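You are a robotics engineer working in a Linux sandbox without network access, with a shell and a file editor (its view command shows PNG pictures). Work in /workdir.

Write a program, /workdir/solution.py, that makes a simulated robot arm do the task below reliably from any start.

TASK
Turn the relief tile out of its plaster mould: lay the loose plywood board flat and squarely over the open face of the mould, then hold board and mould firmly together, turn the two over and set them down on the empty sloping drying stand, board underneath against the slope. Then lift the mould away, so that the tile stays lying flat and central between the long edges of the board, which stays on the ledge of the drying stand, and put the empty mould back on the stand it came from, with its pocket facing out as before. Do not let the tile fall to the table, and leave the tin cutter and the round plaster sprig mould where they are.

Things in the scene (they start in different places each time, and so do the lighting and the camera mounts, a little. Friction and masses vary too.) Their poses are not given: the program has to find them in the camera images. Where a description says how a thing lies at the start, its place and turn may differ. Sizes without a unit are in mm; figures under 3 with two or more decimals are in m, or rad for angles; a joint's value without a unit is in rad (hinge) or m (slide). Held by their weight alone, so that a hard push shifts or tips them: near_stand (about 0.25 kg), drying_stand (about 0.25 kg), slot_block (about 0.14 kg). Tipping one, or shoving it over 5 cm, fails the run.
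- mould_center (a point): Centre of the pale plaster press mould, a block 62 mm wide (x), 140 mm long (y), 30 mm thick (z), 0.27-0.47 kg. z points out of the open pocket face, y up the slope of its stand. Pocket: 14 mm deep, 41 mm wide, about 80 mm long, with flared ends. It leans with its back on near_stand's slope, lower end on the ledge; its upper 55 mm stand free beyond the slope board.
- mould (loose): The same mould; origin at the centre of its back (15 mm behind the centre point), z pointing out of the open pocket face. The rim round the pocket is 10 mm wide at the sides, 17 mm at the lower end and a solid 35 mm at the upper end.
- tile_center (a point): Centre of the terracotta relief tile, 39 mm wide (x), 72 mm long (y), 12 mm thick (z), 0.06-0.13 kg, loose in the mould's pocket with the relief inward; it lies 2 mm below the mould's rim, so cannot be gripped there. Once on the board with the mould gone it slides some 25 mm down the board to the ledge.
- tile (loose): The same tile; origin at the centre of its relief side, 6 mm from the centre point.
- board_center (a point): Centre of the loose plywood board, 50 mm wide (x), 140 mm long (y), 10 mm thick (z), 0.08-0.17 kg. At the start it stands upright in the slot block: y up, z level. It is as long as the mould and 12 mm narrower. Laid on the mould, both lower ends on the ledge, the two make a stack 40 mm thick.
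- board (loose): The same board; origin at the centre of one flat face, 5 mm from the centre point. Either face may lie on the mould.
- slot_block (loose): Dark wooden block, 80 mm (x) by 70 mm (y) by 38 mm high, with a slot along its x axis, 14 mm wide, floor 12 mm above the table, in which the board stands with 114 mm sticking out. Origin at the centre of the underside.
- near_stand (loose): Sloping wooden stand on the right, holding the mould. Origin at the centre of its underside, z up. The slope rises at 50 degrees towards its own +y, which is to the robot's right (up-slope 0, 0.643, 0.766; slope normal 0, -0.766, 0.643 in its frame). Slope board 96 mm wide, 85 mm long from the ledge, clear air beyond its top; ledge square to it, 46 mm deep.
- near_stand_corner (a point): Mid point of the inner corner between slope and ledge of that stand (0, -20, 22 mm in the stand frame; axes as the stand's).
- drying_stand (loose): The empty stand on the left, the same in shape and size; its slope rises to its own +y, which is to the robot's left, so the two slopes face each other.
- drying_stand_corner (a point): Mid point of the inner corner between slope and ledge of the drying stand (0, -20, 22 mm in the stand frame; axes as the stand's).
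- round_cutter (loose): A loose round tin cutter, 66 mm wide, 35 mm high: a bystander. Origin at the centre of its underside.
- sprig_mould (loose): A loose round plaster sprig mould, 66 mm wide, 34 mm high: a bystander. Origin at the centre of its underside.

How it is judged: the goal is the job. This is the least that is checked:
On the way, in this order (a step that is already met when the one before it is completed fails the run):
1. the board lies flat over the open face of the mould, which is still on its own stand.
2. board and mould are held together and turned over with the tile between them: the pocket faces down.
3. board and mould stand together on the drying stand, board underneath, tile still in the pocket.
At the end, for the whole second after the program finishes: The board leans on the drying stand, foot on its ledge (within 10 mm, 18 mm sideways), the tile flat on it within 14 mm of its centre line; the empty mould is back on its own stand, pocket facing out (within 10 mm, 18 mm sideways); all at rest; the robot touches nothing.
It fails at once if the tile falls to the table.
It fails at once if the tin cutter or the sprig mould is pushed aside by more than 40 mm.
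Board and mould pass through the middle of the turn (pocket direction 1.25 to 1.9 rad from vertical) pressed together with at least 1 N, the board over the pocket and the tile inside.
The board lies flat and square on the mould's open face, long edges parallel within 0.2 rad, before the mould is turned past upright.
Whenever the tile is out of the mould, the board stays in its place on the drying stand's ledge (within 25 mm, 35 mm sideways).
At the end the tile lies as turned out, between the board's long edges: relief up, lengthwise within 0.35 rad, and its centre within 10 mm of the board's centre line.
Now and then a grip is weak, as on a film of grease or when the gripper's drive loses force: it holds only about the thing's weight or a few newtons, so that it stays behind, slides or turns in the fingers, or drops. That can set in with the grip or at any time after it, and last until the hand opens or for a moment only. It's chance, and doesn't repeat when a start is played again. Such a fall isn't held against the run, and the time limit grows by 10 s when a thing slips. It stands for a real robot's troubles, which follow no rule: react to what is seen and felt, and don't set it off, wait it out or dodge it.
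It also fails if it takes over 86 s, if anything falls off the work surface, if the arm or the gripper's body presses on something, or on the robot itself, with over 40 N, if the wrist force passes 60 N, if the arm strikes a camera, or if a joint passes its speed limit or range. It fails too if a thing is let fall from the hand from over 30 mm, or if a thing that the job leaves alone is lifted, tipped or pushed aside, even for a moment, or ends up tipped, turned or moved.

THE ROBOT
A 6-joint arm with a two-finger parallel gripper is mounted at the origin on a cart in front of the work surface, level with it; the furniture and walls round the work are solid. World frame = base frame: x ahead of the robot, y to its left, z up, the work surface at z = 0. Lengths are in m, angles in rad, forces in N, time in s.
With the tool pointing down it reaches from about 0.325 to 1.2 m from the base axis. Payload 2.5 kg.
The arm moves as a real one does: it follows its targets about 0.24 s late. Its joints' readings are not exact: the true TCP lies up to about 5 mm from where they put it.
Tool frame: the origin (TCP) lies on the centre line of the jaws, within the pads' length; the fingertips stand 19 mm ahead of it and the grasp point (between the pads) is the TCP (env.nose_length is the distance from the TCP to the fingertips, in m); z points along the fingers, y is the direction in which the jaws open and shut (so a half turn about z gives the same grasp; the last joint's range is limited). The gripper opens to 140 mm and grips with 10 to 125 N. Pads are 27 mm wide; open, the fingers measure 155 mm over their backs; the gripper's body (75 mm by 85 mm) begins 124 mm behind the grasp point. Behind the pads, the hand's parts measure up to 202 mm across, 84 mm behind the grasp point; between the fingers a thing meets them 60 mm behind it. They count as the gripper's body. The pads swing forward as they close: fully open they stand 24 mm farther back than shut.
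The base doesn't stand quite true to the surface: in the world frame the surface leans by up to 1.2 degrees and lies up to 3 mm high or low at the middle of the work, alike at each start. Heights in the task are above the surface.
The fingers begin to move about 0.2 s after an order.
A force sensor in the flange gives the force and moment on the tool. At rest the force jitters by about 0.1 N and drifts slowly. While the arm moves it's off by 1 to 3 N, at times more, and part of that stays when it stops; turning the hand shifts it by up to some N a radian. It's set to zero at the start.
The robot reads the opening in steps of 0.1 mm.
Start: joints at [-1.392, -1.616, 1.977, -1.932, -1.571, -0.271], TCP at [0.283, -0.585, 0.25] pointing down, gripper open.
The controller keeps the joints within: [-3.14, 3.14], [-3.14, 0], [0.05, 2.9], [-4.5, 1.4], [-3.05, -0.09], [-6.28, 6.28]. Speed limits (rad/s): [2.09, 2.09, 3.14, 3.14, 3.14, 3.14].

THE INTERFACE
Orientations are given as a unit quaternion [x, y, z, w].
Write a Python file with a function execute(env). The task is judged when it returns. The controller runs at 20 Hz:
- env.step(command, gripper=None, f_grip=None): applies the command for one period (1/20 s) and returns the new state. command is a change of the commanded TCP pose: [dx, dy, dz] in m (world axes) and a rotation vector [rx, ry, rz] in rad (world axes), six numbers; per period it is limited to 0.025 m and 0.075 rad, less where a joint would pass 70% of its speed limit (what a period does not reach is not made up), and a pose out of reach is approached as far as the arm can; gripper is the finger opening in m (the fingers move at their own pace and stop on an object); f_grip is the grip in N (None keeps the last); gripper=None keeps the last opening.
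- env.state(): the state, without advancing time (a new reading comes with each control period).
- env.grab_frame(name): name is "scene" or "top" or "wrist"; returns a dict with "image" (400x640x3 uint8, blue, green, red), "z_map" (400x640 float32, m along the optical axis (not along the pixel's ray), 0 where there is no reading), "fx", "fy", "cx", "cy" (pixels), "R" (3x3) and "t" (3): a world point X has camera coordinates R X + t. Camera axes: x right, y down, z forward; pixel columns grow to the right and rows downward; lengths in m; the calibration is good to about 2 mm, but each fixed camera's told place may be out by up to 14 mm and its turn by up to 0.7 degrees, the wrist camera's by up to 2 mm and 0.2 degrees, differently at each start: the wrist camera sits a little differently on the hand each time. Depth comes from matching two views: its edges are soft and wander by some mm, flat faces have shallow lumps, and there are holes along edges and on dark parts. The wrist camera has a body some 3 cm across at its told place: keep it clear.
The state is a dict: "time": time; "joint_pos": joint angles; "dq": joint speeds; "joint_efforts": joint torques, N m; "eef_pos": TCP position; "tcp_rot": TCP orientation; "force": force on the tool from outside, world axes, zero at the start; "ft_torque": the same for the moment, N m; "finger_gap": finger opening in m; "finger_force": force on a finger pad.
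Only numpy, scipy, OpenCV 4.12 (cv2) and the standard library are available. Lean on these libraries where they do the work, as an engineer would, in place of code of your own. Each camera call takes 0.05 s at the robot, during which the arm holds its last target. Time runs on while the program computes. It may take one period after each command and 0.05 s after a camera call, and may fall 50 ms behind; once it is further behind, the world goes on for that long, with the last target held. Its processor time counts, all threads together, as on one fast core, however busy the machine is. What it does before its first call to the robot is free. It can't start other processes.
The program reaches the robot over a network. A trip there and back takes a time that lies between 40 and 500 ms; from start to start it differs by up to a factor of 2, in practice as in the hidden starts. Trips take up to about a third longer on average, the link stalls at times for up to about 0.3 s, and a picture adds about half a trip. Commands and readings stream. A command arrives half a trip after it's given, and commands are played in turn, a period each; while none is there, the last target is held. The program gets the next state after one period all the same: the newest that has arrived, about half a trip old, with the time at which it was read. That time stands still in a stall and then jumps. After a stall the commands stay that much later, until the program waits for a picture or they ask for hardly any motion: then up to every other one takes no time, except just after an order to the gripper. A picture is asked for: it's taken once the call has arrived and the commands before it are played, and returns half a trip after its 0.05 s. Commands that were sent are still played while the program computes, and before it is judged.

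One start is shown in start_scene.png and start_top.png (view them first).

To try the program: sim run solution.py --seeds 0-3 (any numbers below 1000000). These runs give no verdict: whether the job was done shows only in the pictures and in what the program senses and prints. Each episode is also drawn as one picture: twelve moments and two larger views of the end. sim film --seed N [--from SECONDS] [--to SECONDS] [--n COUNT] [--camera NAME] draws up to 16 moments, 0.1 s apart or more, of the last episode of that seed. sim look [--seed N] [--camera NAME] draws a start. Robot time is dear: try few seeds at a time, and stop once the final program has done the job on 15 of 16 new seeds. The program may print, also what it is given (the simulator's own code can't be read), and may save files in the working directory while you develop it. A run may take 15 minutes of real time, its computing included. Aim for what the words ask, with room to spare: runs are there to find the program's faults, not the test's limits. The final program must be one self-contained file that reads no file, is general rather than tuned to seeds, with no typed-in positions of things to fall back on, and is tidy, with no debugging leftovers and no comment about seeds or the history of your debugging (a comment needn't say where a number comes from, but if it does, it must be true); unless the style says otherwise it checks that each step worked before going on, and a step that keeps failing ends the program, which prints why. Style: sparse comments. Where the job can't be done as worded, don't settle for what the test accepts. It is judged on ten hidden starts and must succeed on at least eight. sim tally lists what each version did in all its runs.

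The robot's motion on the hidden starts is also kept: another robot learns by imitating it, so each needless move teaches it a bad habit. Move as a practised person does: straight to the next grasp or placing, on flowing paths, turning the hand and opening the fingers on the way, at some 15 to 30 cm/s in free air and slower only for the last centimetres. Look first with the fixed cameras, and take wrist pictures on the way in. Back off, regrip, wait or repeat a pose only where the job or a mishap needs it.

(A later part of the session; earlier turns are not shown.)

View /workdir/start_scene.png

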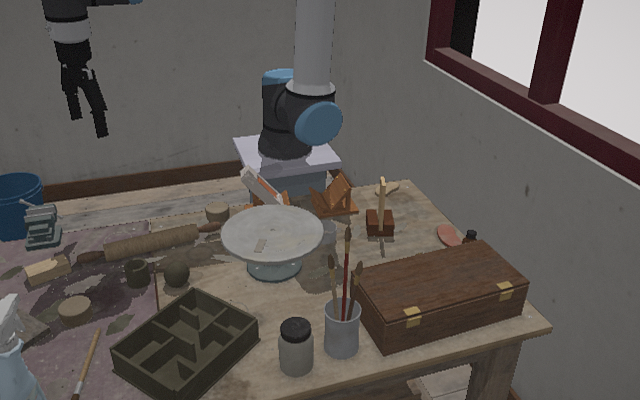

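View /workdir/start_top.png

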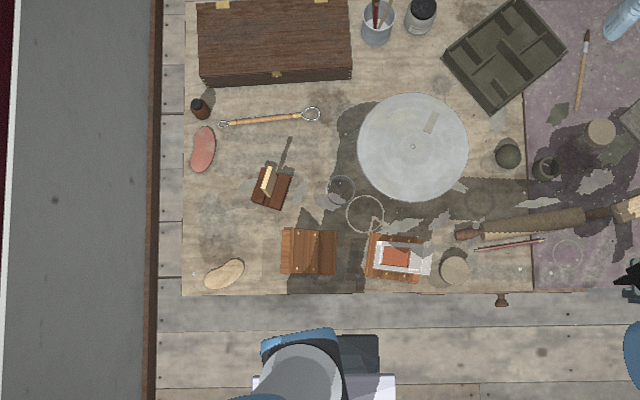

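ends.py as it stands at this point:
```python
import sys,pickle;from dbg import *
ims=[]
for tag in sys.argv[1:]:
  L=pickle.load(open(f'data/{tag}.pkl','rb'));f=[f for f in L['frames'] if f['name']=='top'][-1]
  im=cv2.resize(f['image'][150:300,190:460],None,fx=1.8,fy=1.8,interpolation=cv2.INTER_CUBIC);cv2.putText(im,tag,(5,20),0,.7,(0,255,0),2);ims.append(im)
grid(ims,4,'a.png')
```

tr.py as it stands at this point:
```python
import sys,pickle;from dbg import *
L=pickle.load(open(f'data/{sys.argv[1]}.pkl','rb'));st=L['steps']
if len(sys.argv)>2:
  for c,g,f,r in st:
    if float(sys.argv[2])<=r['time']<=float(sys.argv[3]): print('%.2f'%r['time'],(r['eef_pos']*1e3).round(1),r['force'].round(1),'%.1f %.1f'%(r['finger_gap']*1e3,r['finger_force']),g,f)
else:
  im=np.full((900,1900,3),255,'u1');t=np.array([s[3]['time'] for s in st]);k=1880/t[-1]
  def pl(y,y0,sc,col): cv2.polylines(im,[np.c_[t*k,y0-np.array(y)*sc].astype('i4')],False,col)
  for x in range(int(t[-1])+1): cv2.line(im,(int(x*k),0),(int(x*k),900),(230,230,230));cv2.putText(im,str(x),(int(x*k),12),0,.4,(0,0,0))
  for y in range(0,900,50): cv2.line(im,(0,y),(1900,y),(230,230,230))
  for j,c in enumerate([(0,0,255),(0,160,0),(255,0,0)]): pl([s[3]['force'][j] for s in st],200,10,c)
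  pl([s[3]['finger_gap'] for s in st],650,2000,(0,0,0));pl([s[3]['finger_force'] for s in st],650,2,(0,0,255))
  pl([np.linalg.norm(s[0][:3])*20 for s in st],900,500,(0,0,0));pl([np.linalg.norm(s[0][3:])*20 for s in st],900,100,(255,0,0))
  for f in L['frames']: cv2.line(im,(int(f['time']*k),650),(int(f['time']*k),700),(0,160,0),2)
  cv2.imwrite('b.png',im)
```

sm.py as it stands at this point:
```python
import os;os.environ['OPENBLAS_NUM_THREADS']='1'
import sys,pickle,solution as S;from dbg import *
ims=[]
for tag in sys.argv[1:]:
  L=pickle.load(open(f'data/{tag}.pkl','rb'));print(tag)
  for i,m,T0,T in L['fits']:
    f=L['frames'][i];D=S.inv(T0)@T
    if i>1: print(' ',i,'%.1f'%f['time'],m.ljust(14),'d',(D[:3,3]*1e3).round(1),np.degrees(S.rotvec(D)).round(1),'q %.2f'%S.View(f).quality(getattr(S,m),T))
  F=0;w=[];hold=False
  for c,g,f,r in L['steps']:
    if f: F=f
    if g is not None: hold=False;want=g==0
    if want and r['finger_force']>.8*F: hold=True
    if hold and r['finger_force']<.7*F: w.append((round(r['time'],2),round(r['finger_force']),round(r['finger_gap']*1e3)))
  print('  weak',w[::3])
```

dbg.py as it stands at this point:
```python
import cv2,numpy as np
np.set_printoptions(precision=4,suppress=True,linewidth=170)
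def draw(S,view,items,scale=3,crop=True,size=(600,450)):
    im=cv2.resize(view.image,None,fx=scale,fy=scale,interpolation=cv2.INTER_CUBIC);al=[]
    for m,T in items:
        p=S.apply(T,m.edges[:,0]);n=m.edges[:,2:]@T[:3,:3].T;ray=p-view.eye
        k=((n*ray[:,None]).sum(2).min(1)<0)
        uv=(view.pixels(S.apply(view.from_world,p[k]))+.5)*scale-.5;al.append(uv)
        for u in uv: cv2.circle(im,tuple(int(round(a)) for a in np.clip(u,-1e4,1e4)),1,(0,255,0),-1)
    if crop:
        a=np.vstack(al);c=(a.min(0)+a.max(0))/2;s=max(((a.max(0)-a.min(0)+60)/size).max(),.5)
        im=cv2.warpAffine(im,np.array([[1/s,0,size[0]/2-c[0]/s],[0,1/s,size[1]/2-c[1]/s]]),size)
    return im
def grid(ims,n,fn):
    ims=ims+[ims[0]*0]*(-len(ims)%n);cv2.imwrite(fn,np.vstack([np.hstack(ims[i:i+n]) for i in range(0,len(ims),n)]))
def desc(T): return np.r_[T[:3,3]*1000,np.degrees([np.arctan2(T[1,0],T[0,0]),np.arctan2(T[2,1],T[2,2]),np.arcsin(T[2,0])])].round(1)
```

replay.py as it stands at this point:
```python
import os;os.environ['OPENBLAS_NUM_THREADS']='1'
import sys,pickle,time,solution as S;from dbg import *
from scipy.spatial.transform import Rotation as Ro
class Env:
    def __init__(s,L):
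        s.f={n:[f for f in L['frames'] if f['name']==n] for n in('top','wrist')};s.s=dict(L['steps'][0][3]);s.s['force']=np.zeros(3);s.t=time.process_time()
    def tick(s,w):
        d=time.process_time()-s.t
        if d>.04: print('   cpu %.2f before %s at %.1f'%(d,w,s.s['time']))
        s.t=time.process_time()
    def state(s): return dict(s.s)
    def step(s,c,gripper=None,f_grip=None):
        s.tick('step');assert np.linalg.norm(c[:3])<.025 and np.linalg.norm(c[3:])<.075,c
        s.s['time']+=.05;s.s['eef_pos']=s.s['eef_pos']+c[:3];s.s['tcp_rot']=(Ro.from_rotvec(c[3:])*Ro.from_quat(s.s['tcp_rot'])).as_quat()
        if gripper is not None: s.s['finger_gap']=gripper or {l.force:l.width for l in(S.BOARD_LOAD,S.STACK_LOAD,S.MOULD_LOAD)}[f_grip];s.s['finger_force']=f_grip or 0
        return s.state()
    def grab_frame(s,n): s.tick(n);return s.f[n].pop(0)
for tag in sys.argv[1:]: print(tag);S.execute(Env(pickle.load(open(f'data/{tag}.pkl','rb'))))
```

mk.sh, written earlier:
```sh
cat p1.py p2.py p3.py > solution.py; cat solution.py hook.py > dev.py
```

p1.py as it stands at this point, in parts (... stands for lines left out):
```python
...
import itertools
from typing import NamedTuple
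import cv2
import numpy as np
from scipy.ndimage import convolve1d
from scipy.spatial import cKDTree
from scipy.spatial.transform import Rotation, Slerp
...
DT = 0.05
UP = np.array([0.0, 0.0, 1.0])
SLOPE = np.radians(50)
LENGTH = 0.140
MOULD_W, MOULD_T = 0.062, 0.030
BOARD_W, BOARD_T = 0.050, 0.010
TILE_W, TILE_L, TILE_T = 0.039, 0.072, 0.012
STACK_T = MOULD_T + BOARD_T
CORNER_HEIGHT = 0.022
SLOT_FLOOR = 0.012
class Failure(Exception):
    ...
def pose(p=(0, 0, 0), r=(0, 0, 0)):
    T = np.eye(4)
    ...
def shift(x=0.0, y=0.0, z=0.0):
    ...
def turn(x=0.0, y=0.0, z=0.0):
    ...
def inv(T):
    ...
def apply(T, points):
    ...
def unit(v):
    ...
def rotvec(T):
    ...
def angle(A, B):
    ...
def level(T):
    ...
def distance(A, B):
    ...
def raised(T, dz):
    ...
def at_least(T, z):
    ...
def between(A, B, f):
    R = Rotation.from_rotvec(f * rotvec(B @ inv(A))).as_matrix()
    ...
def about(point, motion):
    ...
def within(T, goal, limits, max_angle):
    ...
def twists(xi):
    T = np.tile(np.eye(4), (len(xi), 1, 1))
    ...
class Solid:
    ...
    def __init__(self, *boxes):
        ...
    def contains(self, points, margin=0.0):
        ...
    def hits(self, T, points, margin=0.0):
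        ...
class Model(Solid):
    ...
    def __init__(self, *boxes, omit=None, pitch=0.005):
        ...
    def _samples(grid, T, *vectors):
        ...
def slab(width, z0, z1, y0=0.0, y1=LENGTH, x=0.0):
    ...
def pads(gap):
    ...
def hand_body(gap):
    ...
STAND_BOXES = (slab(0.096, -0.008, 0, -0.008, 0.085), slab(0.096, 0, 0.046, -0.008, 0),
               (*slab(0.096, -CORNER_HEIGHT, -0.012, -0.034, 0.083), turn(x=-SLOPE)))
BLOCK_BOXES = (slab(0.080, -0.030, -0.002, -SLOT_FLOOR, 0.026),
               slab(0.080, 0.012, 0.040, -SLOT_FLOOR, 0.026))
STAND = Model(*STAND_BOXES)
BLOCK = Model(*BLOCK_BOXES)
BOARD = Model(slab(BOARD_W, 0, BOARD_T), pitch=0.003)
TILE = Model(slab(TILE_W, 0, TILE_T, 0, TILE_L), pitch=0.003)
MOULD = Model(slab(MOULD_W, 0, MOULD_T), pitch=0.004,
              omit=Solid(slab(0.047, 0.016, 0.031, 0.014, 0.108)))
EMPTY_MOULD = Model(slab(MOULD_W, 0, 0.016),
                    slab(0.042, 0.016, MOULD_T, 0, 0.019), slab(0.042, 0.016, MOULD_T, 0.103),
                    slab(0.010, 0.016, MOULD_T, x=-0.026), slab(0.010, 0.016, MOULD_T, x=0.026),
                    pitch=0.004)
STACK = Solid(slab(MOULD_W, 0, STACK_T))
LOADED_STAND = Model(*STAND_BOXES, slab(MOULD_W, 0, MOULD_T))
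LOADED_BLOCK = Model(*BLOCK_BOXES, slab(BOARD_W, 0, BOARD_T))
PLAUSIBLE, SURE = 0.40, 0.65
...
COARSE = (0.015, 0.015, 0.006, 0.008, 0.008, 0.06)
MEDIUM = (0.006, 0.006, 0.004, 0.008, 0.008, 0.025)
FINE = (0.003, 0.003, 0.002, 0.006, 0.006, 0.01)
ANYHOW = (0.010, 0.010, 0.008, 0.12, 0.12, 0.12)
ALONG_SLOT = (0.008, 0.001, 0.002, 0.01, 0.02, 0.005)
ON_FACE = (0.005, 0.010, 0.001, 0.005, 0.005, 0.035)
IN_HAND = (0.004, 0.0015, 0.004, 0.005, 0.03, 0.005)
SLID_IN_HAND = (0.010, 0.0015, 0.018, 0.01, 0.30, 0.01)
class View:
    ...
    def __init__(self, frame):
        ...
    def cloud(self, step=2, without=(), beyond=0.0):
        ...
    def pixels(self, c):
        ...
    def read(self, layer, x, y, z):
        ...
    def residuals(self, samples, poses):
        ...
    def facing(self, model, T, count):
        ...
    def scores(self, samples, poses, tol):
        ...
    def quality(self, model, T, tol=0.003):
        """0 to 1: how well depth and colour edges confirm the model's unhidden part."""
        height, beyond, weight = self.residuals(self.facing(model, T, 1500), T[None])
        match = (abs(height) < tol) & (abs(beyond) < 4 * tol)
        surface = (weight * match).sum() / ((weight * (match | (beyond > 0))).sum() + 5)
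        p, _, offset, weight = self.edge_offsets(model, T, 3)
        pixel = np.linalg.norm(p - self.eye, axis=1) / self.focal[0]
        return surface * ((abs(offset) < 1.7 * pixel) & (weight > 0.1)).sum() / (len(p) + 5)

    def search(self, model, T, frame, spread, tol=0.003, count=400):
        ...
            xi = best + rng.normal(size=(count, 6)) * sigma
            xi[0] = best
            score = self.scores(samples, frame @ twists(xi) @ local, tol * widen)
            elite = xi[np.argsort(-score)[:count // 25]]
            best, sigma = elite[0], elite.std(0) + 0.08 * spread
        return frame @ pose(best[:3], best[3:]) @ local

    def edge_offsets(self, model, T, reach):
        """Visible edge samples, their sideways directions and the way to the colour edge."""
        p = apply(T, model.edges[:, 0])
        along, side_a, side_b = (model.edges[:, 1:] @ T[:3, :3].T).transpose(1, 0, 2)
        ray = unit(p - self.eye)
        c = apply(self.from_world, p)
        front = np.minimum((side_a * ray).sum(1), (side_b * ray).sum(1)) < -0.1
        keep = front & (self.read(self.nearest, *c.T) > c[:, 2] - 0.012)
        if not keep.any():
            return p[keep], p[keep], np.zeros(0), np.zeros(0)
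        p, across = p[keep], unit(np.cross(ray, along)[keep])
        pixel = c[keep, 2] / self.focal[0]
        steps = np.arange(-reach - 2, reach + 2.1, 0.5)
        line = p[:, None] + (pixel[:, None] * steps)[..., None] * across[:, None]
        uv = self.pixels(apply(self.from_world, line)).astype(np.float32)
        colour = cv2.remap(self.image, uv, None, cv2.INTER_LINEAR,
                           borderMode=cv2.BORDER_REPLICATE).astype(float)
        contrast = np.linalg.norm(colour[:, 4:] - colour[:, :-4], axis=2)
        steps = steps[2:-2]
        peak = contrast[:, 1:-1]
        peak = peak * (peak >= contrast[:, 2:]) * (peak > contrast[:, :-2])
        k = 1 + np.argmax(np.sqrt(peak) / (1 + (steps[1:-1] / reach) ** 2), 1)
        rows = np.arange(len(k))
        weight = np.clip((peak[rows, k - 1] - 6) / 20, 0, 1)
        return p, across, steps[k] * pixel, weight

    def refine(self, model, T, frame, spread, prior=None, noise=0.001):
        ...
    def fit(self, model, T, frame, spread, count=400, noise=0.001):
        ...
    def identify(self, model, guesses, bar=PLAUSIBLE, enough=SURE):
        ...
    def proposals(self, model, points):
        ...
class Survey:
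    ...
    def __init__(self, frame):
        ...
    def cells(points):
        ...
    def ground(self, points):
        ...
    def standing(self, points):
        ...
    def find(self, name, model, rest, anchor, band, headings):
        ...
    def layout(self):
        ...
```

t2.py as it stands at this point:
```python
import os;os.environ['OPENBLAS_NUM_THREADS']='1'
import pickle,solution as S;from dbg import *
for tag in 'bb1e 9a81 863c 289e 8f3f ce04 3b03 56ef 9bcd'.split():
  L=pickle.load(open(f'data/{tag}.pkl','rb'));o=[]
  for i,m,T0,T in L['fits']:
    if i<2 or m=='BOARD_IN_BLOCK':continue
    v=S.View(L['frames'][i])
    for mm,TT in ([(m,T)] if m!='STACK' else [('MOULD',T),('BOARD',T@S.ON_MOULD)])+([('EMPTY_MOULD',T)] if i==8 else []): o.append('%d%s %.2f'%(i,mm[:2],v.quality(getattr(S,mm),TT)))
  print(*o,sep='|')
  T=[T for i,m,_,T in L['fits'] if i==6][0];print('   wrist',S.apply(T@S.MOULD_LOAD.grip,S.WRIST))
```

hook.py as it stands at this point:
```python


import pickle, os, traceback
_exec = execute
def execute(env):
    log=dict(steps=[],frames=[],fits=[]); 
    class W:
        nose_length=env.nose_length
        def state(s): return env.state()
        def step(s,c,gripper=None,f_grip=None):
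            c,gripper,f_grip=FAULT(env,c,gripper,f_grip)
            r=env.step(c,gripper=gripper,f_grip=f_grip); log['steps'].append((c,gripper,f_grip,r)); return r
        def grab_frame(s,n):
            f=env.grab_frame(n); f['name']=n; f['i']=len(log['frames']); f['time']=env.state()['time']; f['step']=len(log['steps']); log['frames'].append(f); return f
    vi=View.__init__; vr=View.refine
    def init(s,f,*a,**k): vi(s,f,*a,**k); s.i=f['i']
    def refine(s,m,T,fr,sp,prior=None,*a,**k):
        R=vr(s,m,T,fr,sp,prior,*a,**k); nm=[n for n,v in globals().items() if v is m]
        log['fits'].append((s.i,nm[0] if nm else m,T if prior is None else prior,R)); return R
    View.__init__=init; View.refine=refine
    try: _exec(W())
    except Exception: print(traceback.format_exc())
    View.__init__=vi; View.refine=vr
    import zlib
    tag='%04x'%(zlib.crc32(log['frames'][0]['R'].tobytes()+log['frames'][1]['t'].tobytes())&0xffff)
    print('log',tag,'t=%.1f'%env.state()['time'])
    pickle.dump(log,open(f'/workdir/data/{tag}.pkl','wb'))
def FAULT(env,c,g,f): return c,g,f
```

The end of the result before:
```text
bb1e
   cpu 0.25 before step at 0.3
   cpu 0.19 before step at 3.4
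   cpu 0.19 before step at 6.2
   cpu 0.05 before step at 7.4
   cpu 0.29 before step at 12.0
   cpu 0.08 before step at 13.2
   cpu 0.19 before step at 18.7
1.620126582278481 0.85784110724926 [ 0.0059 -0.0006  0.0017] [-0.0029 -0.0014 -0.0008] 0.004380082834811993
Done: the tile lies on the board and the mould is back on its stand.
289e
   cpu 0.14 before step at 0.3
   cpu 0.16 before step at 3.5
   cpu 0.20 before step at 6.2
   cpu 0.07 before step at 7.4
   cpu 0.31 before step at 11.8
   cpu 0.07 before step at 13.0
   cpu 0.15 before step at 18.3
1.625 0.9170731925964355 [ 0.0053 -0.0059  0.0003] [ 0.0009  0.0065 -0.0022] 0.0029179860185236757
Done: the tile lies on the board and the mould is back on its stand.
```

```bash
cd /workdir; sim run dev.py --seeds 5,9,10 | tee out.txt; python3 ends.py $(grep -o 'log ....' out.txt | cut -c5-); python3 tr.py ce04; python3 sm.py 48be
```

View /workdir/a.png

View /workdir/b.png

```text
seed 5: ran (25.07 s, 0.06 s of it while the program computed)
  peaks (forces smoothed over 0.04 s; joint_speed as a share of its limit): {'wrist_N': 18.67, 'joint_speed': 0.42}
  printed:
    1.7058823529411764 0.9161922789494926 [0.0092 0.0002 0.0019] [-0.0028  0.0007 -0.0007] 0.04188668546333363
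    Done: the tile lies on the board and the mould is back on its stand.
    log ce04 t=23.7
seed 9: ran (27.95 s, 0.38 s of it while the program computed)
  peaks (forces smoothed over 0.04 s; joint_speed as a share of its limit): {'wrist_N': 9.55, 'joint_speed': 0.4}
  printed:
    The grip on the mould has weakened.
    1.676925505050505 0.8822267989141751 [ 0.0021 -0.0001 -0.0021] [-0.0008  0.0017 -0.0006] 0.033991988413005866
    Done: the tile lies on the board and the mould is back on its stand.
    log 48be t=26.6
seed 10: ran (25.46 s, 0.27 s of it while the program computed)
  peaks (forces smoothed over 0.04 s; joint_speed as a share of its limit): {'wrist_N': 8.37, 'joint_speed': 0.45}
  printed:
    1.6481481481481481 0.8143768557394394 [ 0.0071 -0.0038  0.0018] [-0.0005  0.0031 -0.0017] 0.005539145177636578
    Done: the tile lies on the board and the mould is back on its stand.
    log 6aaf t=24.1
seed 5 drawn, picture: /workdir/pics/film_25_5.png
seed 9 drawn, picture: /workdir/pics/film_25_9.png
seed 10 drawn, picture: /workdir/pics/film_25_10.png
3 run
48be
  2 3.3 LOADED_BLOCK   d [ 16.    0.5 -12.6] [-0.  -0.4 -0.6] q 0.62
  2 3.3 BLOCK          d [-4.  -0.1  0.5] [ 0.1 -0.4  0. ] q 0.80
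  2 3.3 BOARD          d [ 0.5 -0.1 -0.1] [ 0.  -0.9 -0. ] q 0.88
  3 6.5 BOARD          d [ 1.  -0.5  0.4] [-0.1  0.   0.1] q 0.92
  3 6.5 BOARD          d [ 1.1 -0.5  0.5] [-0.1  0.1  0.1] q 0.92
  3 6.5 LOADED_STAND   d [ 2.4 -0.3 -1.7] [0.2 0.2 0. ] q 0.89
  3 6.5 MOULD          d [-0.2 -0.1 -0.1] [ 0.1  0.1 -0.1] q 0.93
  4 8.2 MOULD          d [-0.3 -0.4  1. ] [-0.1  0.   0. ] q 0.89
  4 8.2 BOARD          d [ 0.   0.  -0.6] [-0.  0. -0.] q 0.73
  5 13.6 MOULD          d [-1.4 -0.6  0. ] [-0.   0.   0.1] q 0.88
  5 13.6 MOULD          d [-1.5 -0.6  0.1] [-0.1  0.   0. ] q 0.88
  5 13.6 BOARD          d [ 0.2  0.1 -0. ] [-0.1  0.  -0.1] q 0.86
  5 13.6 STAND          d [ 2.2 -1.5  1.2] [ 0.  -0.8 -0.7] q 0.73
  6 15.4 MOULD          d [ 0.9  0.6 -0.1] [ 0.1 -0.1 -0.4] q 0.87
  6 15.4 BOARD          d [ 0.3  0.1 -0.1] [-0.1  0.  -0.1] q 0.82
  7 18.1 MOULD          d [ 0.5 -0.1  0.4] [ 0.1 -0.  -0.1] q 0.93
  7 18.1 MOULD          d [ 0.5 -0.1  0.5] [ 0.1 -0.1 -0.1] q 0.92
  8 19.1 EMPTY_MOULD    d [  0.6   1.1 -13.6] [ 0.2 -0.   0. ] q 0.05
  8 19.1 EMPTY_MOULD    d [ 0.4 -0.1  0.4] [ 0.1 -0.1 -0.3] q 0.94
  9 23.9 MOULD          d [ 0.6 -0.4  0.4] [-0.1 -0.  -0.1] q 0.91
  9 23.9 MOULD          d [ 0.4 -0.4  0.4] [-0.1 -0.1 -0.1] q 0.91
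  9 23.9 STAND          d [-0.5  0.3 -0.8] [ 0.5 -0.1 -0.1] q 0.82
  10 25.6 EMPTY_MOULD    d [ 1.4  0.3 -0.4] [-0.1  0.  -0. ] q 0.87
  11 26.6 STAND          d [ 0.1 -1.4  2.2] [0. 0. 0.] q 0.45
  11 26.6 BOARD          d [ 2.1 -0.1 -2.1] [-0.4  0.  -0.5] q 0.42
  11 26.6 TILE           d [-0.8  1.7 -0.6] [-0.   0.  -1.9] q 0.83
  weak [(17.97, 16, 62), (18.32, 11, 62), (18.48, 11, 62), (18.63, 11, 62)]
```

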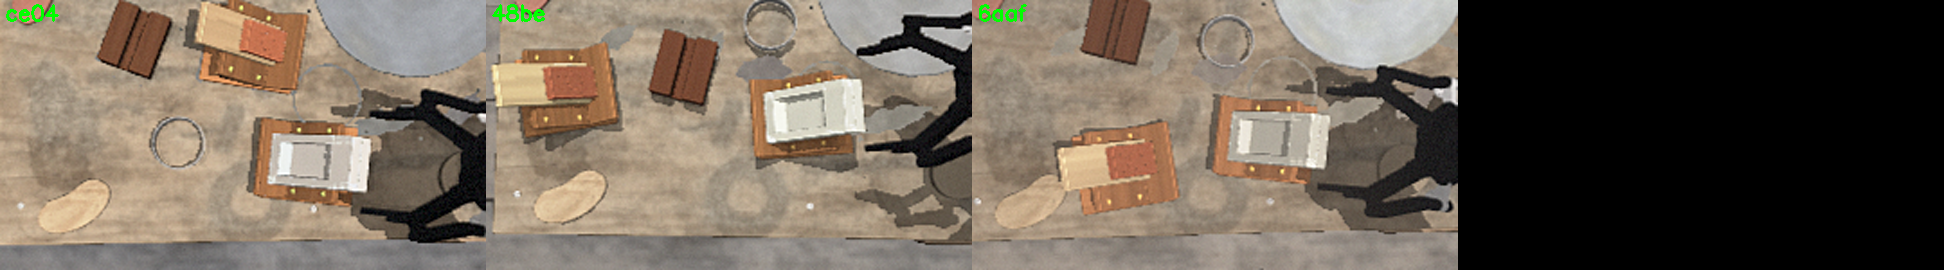

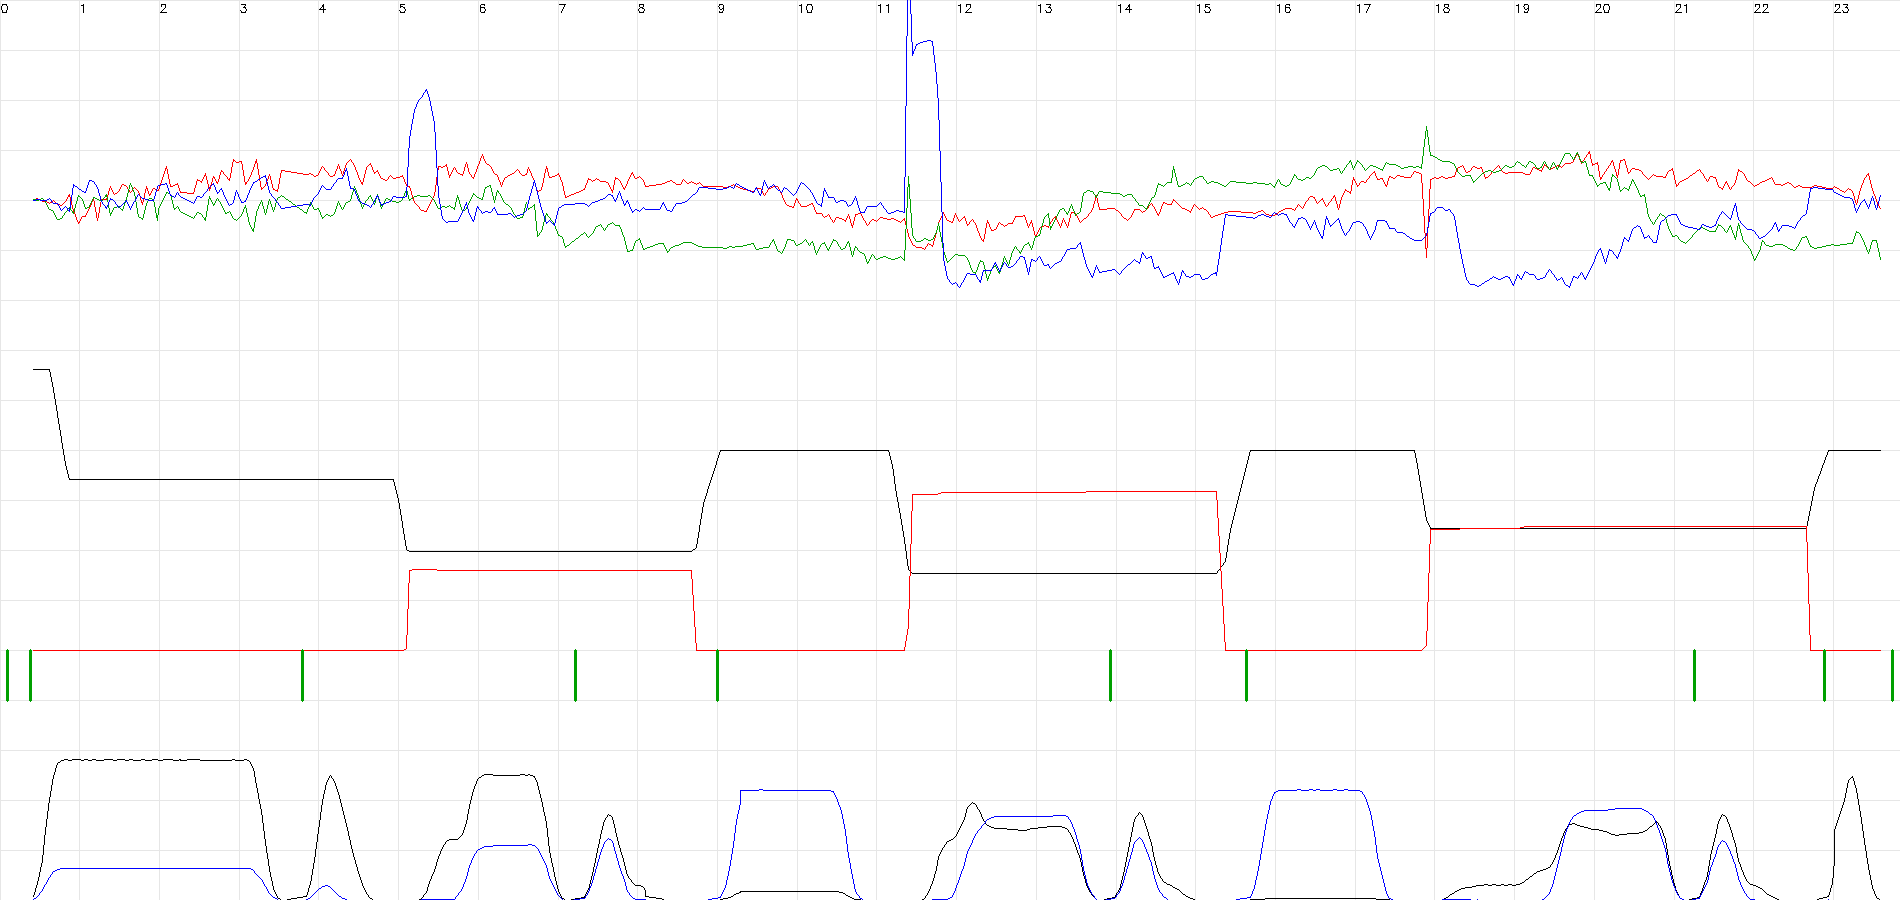

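```bash
cd /workdir; python3 sm.py ce04; cat > t3.py <<'E'
import pickle,solution as S;from dbg import *
ims=[]
for tag in ['ce04','6aaf','48be']:
  L=pickle.load(open(f'data/{tag}.pkl','rb'))
  d={}
  for i,m,T0,T in L['fits']:
    if m in('STAND','TILE') or (m=='BOARD' and L['frames'][i]['name']=='top'): d.setdefault(i,{})[m]=(getattr(S,m),T)
  for i,it in d.items():
    if i>1: ims.append(draw(S,S.View(L['frames'][i]),list(it.values()),scale=4,size=(640,560)))
grid(ims,3,'a.png')
E
python3 t3.py
```

View /workdir/a.png

```text
ce04
  2 3.8 LOADED_BLOCK   d [ 0.9  3.6 -5.3] [-0.4  2.2 -0.1] q 0.53
  2 3.8 BLOCK          d [-0.   0.2  0.1] [-0.1  0.  -0. ] q 0.83
  2 3.8 BOARD          d [11.4 -1.1  0.2] [-0.  -0.1 -0.1] q 0.90
  3 7.2 BOARD          d [ 0.4 -0.8  0.7] [-0.1 -0.  -0.1] q 0.93
  3 7.2 BOARD          d [ 0.3 -0.8  0.7] [-0.1 -0.1 -0.1] q 0.93
  3 7.2 LOADED_STAND   d [ 0.2 -2.2  0.5] [-0.   0.6  0.2] q 0.82
  3 7.2 MOULD          d [-0.1 -0.6 -0.1] [ 0.   0.1 -0. ] q 0.91
  4 9.0 MOULD          d [ 0.2 -0.8  0.7] [-0.1 -0.   0.1] q 0.80
  4 9.0 BOARD          d [ 0.4  0.1 -1. ] [-0.  0. -0.] q 0.73
  5 13.9 MOULD          d [-2.  -0.4  0.9] [-0.2  0.1  0.5] q 0.81
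  5 13.9 MOULD          d [-2.2 -0.5  1.5] [-0.5  0.2  0.4] q 0.82
  5 13.9 BOARD          d [-0.6 -0.1 -0.6] [ 0.  -0.  -0.3] q 0.86
  5 13.9 STAND          d [ 6.7  0.9 -1.4] [ 0.2 -0.  -0.1] q 0.70
  6 15.6 MOULD          d [ 0.6 -0.9  1. ] [-0.   0.  -0.4] q 0.80
  6 15.6 BOARD          d [-0.4  0.1 -0.7] [ 0.   0.  -0.2] q 0.83
  7 21.3 MOULD          d [ 0.4 -0.3 -1.6] [-0.  -0.   0.1] q 0.92
  7 21.3 MOULD          d [ 0.5 -0.3 -1.7] [-0.  -0.   0.1] q 0.93
  7 21.3 STAND          d [-0.5  1.5 -1. ] [ 0.3  0.  -0.1] q 0.86
  8 22.9 EMPTY_MOULD    d [ 1.5 -1.5 -1. ] [-0.1 -0.   0. ] q 0.79
  9 23.7 STAND          d [ 0.  -0.3  1.5] [0.1 0.  0.2] q 0.50
  9 23.7 BOARD          d [9.2 0.2 1.9] [ 0.1 -0.   2. ] q 0.71
  9 23.7 TILE           d [-2.8  0.7 -0.7] [-0.  -0.  -2.4] q 0.82
  weak []
```

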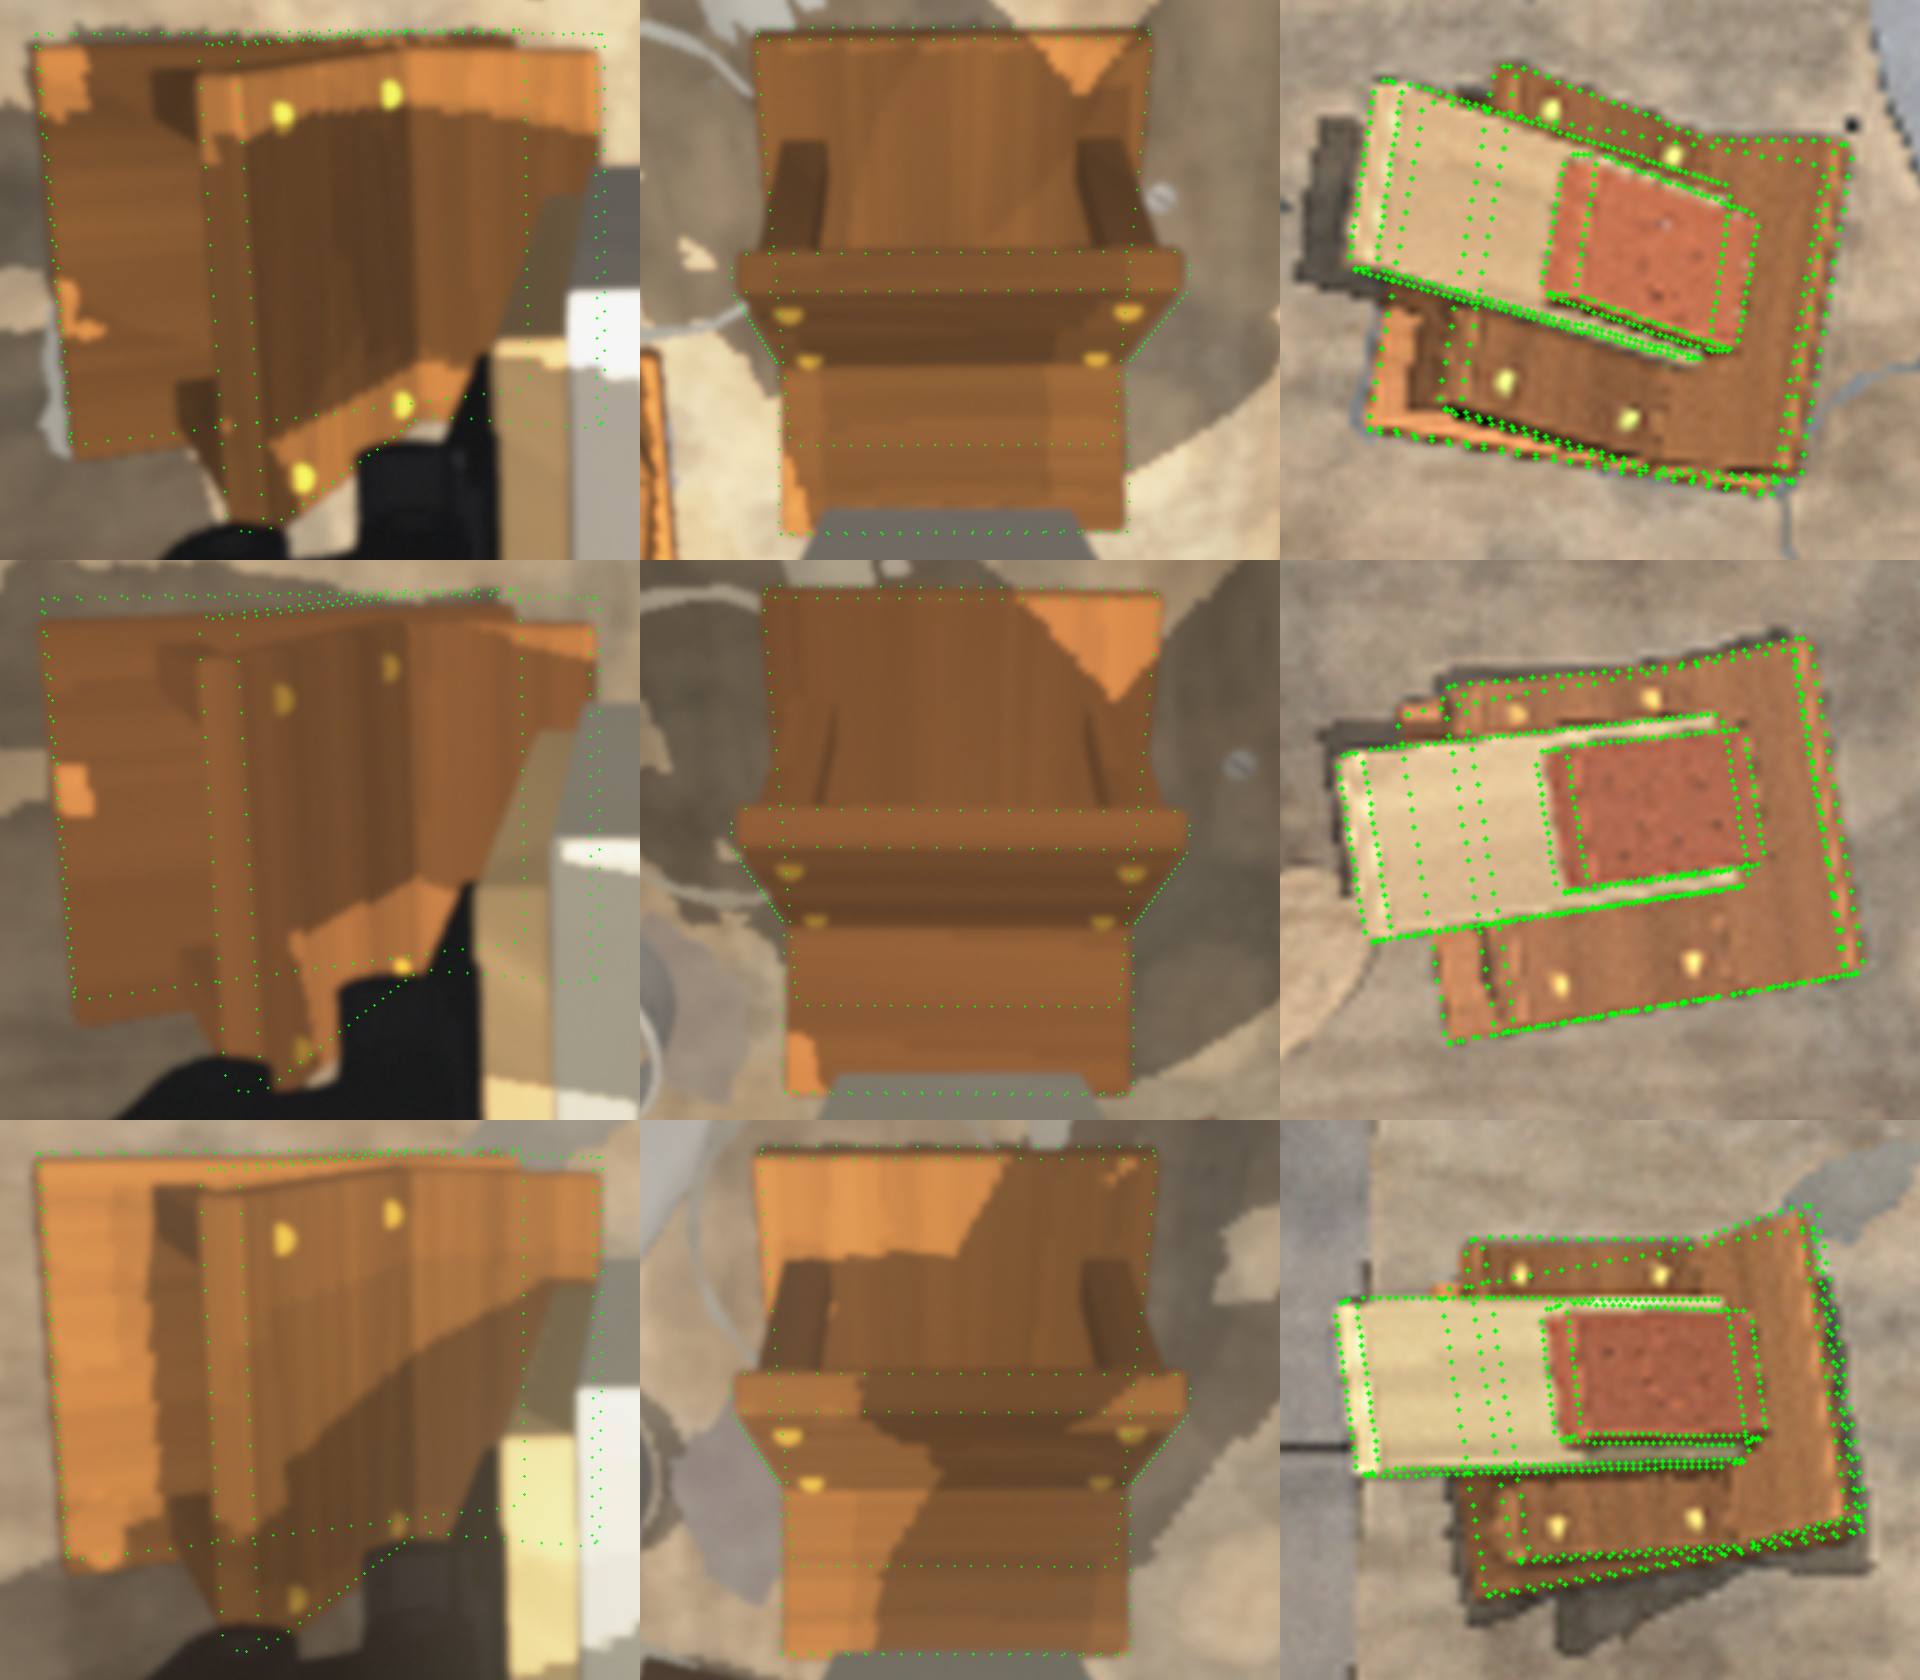

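```bash
cd /workdir; python3 - <<'E'
s=open('p1.py').read()
s=s.replace('''        uv = self.pixels(apply(self.from_world, line)).astype(np.float32)
''','''        line = apply(self.from_world, line)
        uv = self.pixels(line).astype(np.float32)
''')
s=s.replace('''        steps = steps[2:-2]
        peak = contrast[:, 1:-1]
        peak = peak * (peak >= contrast[:, 2:]) * (peak > contrast[:, :-2])
''','''        steps = steps[2:-2]
        x, y, z = line[:, 3:-3].transpose(2, 0, 1)
        at_depth = self.read(self.nearest, x, y, z) < z + 0.002 + 0.02 * z
        peak = contrast[:, 1:-1]
        peak = peak * (peak >= contrast[:, 2:]) * (peak > contrast[:, :-2]) * at_depth
''')
open('p1.py','w').write(s)
E
sh mk.sh; cat > t4.py <<'E'
import os;os.environ['OPENBLAS_NUM_THREADS']='1'
import pickle,solution as S;from dbg import *
ims=[]
for tag in 'bb1e 9a81 863c 289e 8f3f ce04 3b03 56ef 9bcd 48be 6aaf'.split():
  L=pickle.load(open(f'data/{tag}.pkl','rb'))
  i,m,T0,T=[f for f in L['fits'] if f[0]==5 and f[1]=='STAND'][0];v=S.View(L['frames'][i]);o=[]
  for dx in(-.008,0,.008):
    R=S.Job.see_stand(v,S.STAND,T0@S.shift(dx));o.append(((S.inv(T)@R)[:3,3]*1e3).round(1))
  print(tag,*o,v.quality(S.STAND,R),v.quality(S.STAND,T));ims.append(draw(S,v,[(S.STAND,R)],scale=3,size=(480,420)))
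grid(ims,4,'a.png')
E
python3 t4.py; python3 t2.py 2>&1 | grep -v wrist | head -5
```

View /workdir/a.png

```text
bb1e [-1.3 -0.1 -0. ] [-1.7 -0.2  0. ] [-1.2 -0.1  0. ] 0.4362323188781738 0.33020036820544313
9a81 [-3.6 -0.2  0. ] [-3.  -0.2  0. ] [-3.6 -0.1  0. ] 0.6895838375239409 0.376721613837364
863c [-1.8  0.1 -0.4] [-1.2  0.1 -0.2] [-1.8  0.  -0.3] 0.6605764610547546 0.5486369295185115
289e [-3.6  0.  -0.3] [-3.7 -0.  -0.2] [-3.4  0.  -0.3] 0.5906953811645508 0.4364623513715021
8f3f [-1.  -0.  -0.1] [-0.9 -0.  -0.1] [-0.9 -0.  -0.1] 0.6325863809075974 0.6428105036417643
ce04 [-3.4 -0.1 -0.1] [-2.  -0.2 -0.1] [-1.4 -0.2 -0.1] 0.6506470076359101 0.5615439234877662
3b03 [-0.3  0.  -0.1] [-0.3 -0.  -0.1] [-0.3 -0.  -0. ] 0.7868707520621163 0.8002399100738318
56ef [-1.8  0.2 -0.4] [-1.7  0.2 -0.3] [-0.9  0.1 -0.2] 0.6027617707157766 0.4992931140096564
9bcd [-2.6  0.  -0.1] [-3.9  0.1 -0.1] [-2.8  0.1 -0.1] 0.6754647012966782 0.5867166802996681
48be [-2.2 -0.1  0. ] [-2.2 -0.1  0. ] [-2.  -0.1  0. ] 0.8397689142227173 0.5862552196014928
6aaf [-3.8 -0.1  0.1] [-3.6 -0.1  0. ] [-3.8 -0.1  0.1] 0.5419163625748431 0.35492533861204634
2BO 0.81|3BO 0.85|3LO 0.91|3MO 0.94|4MO 0.80|4BO 0.62|5MO 0.88|5BO 0.79|5ST 0.33|6MO 0.86|6BO 0.84|7MO 0.86|7ST 0.65|8MO 0.83|8EM 0.81
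2BO 0.91|3BO 0.89|3LO 0.81|3MO 0.89|4MO 0.85|4BO 0.71|5MO 0.86|5BO 0.76|5ST 0.38|6MO 0.82|6BO 0.82|7MO 0.86|7ST 0.73|8MO 0.77|8EM 0.79
2BO 0.87|3BO 0.92|3LO 0.81|3MO 0.78|4MO 0.72|4BO 0.70|5MO 0.79|5BO 0.85|5ST 0.55|6MO 0.81|6BO 0.80|7MO 0.86|7ST 0.80|8MO 0.81|8EM 0.81
2BO 0.93|3BO 0.88|3LO 0.75|3MO 0.88|4MO 0.81|4BO 0.55|5MO 0.88|5BO 0.84|5ST 0.44|6MO 0.89|6BO 0.85|7MO 0.84|7ST 0.75|8MO 0.73|8EM 0.71
2BO 0.80|3BO 0.93|3LO 0.88|3MO 0.92|4MO 0.80|4BO 0.57|5MO 0.83|5BO 0.81|5ST 0.64|6MO 0.78|6BO 0.83|7MO 0.91|7ST 0.85|8MO 0.78|8EM 0.74
```

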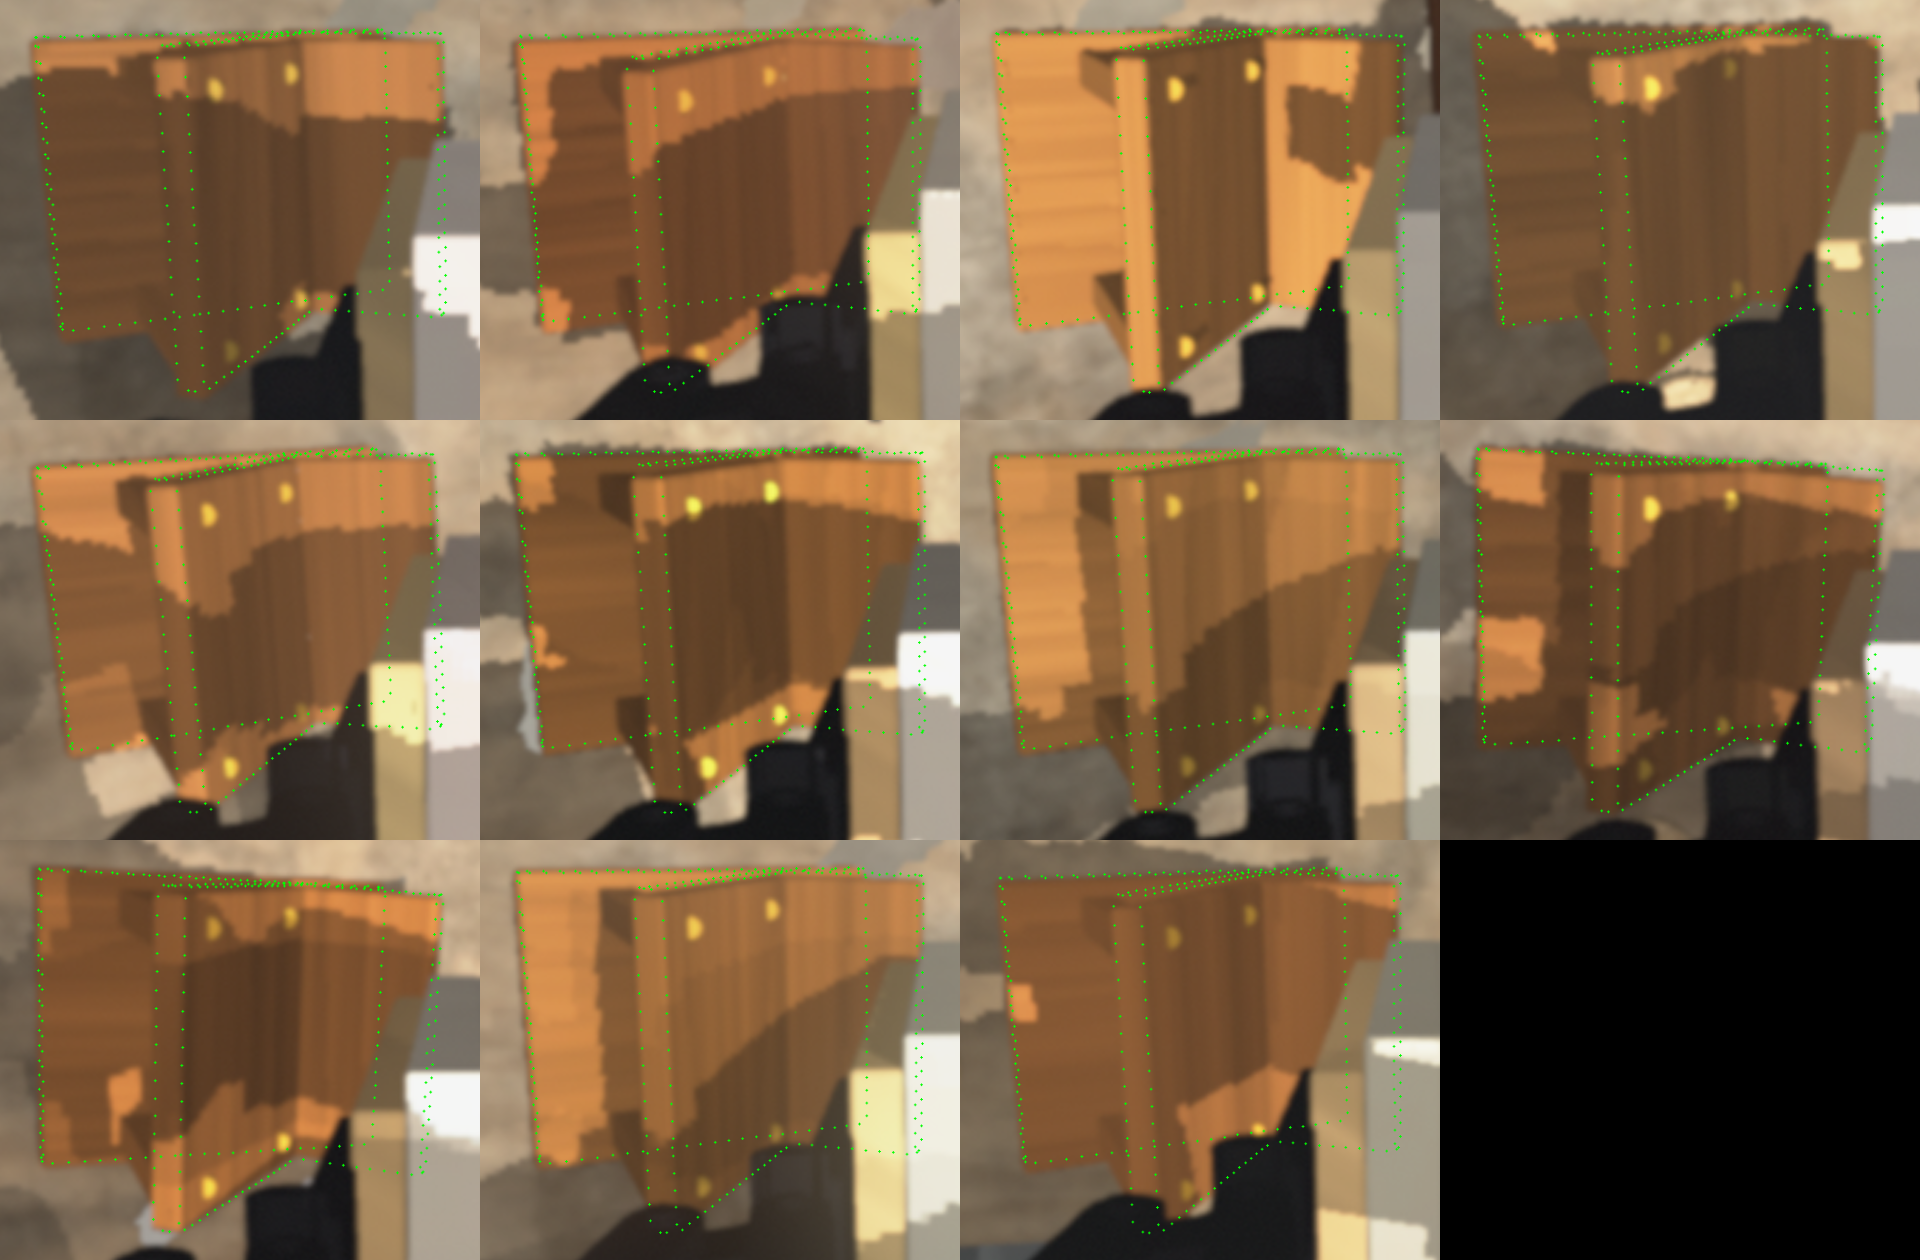

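```bash
cd /workdir; python3 - <<'E'
s=open('p1.py').read()
s=s.replace("def edge_offsets(self, model, T, reach):","def edge_offsets(self, model, T, reach, slack=0.022):")
s=s.replace("< z + 0.002 + 0.02 * z","< z * (1 + slack) + 0.001")
s=s.replace("self.edge_offsets(model, T, 3)","self.edge_offsets(model, T, 3, slack=0.1)")
open('p1.py','w').write(s)
s=open('hook.py').read()
s=s.replace("def state(s): return env.state()","def state(s): return MASK(env.state())").replace("log['steps'].append((c,gripper,f_grip,r)); return r","log['steps'].append((c,gripper,f_grip,r)); return MASK(r)")
s=s[:s.index("def FAULT")]+'''
FAULTS={}
_f=dict(n={},k=0,cur=None,F=0)
def MASK(r):
    if _f['cur'] and _f['k']>3 and r['finger_gap']>.03: r=dict(r,finger_force=_f['F'])
    return r
def FAULT(env,c,g,f):
    if g==0 and f:
        _f['n'][f]=_f['n'].get(f,0)+1; _f.update(k=0,F=f,cur=FAULTS.get((f,_f['n'][f])))
    elif g: _f['cur']=None
    _f['k']+=1
    if _f['cur']:
        kind,a,b,x=_f['cur'];k=_f['k'];w={40:.05,80:.04,60:.062}[_f['F']]
        if kind=='gap':
            if k==a: g=w+x; print('inject',_f['F'],env.state()['time'])
            if k==a+b: g=0.0
        if kind=='deep' and a<=k<a+b: c=np.array(c); c[2]-=x/b
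    return c,g,f
'''
open('hook.py','w').write(s)
E
cat > fr.sh <<'E'
# name seed faults
cat dev.py > f_$1.py; echo "FAULTS=$3" >> f_$1.py; sim run f_$1.py --seeds $2 > f_$1.txt 2>&1
E
sh mk.sh; python3 replay.py 6aaf | tail -1
sh fr.sh a 11 "{(40,1):('gap',8,22,.0005),(80,1):('gap',8,20,.0005),(60,1):('gap',8,32,.0005)}" &
sh fr.sh b 12 "{(40,1):('gap',28,6,.004)}" &
sh fr.sh c 13 "{(40,1):('gap',28,2,.0005),(80,1):('gap',30,2,.0005),(60,1):('gap',58,2,.0005)}" &
wait; cat f_[abc].txt
```

```text
Done: the tile lies on the board and the mould is back on its stand.
seed 11: ran (8.63 s, 0.23 s of it while the program computed)
  peaks (forces smoothed over 0.04 s; joint_speed as a share of its limit): {'wrist_N': 12.33, 'joint_speed': 0.39}
  printed:
    inject 40 4.6167
    The board has slipped out of the fingers.
    Stopped: the board lies where the hand cannot take it.
    log 0372 t=7.3
seed 11 drawn, picture: /workdir/pics/film_28_11.png
1 run
seed 12: ran (8.77 s, 0.17 s of it while the program computed)
  peaks (forces smoothed over 0.04 s; joint_speed as a share of its limit): {'wrist_N': 8.27, 'joint_speed': 0.37}
  printed:
    inject 40 5.875
    The board has slipped out of the fingers.
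    Stopped: the board lies where the hand cannot take it.
    log 645b t=7.5
seed 12 drawn, picture: /workdir/pics/film_26_12.png
1 run
seed 13: stopped at 18.39 s: the force at the wrist passed 60 N (18.39 s, 0.56 s of it while the program computed)
  peaks (forces smoothed over 0.04 s; joint_speed as a share of its limit): {'wrist_N': 60.91, 'joint_speed': 0.45}
  printed:
    inject 40 6.2167
    inject 80 12.5833
    The stack touched early.
    The stack touched early.
seed 13 drawn, picture: /workdir/pics/film_27_13.png
1 run
```

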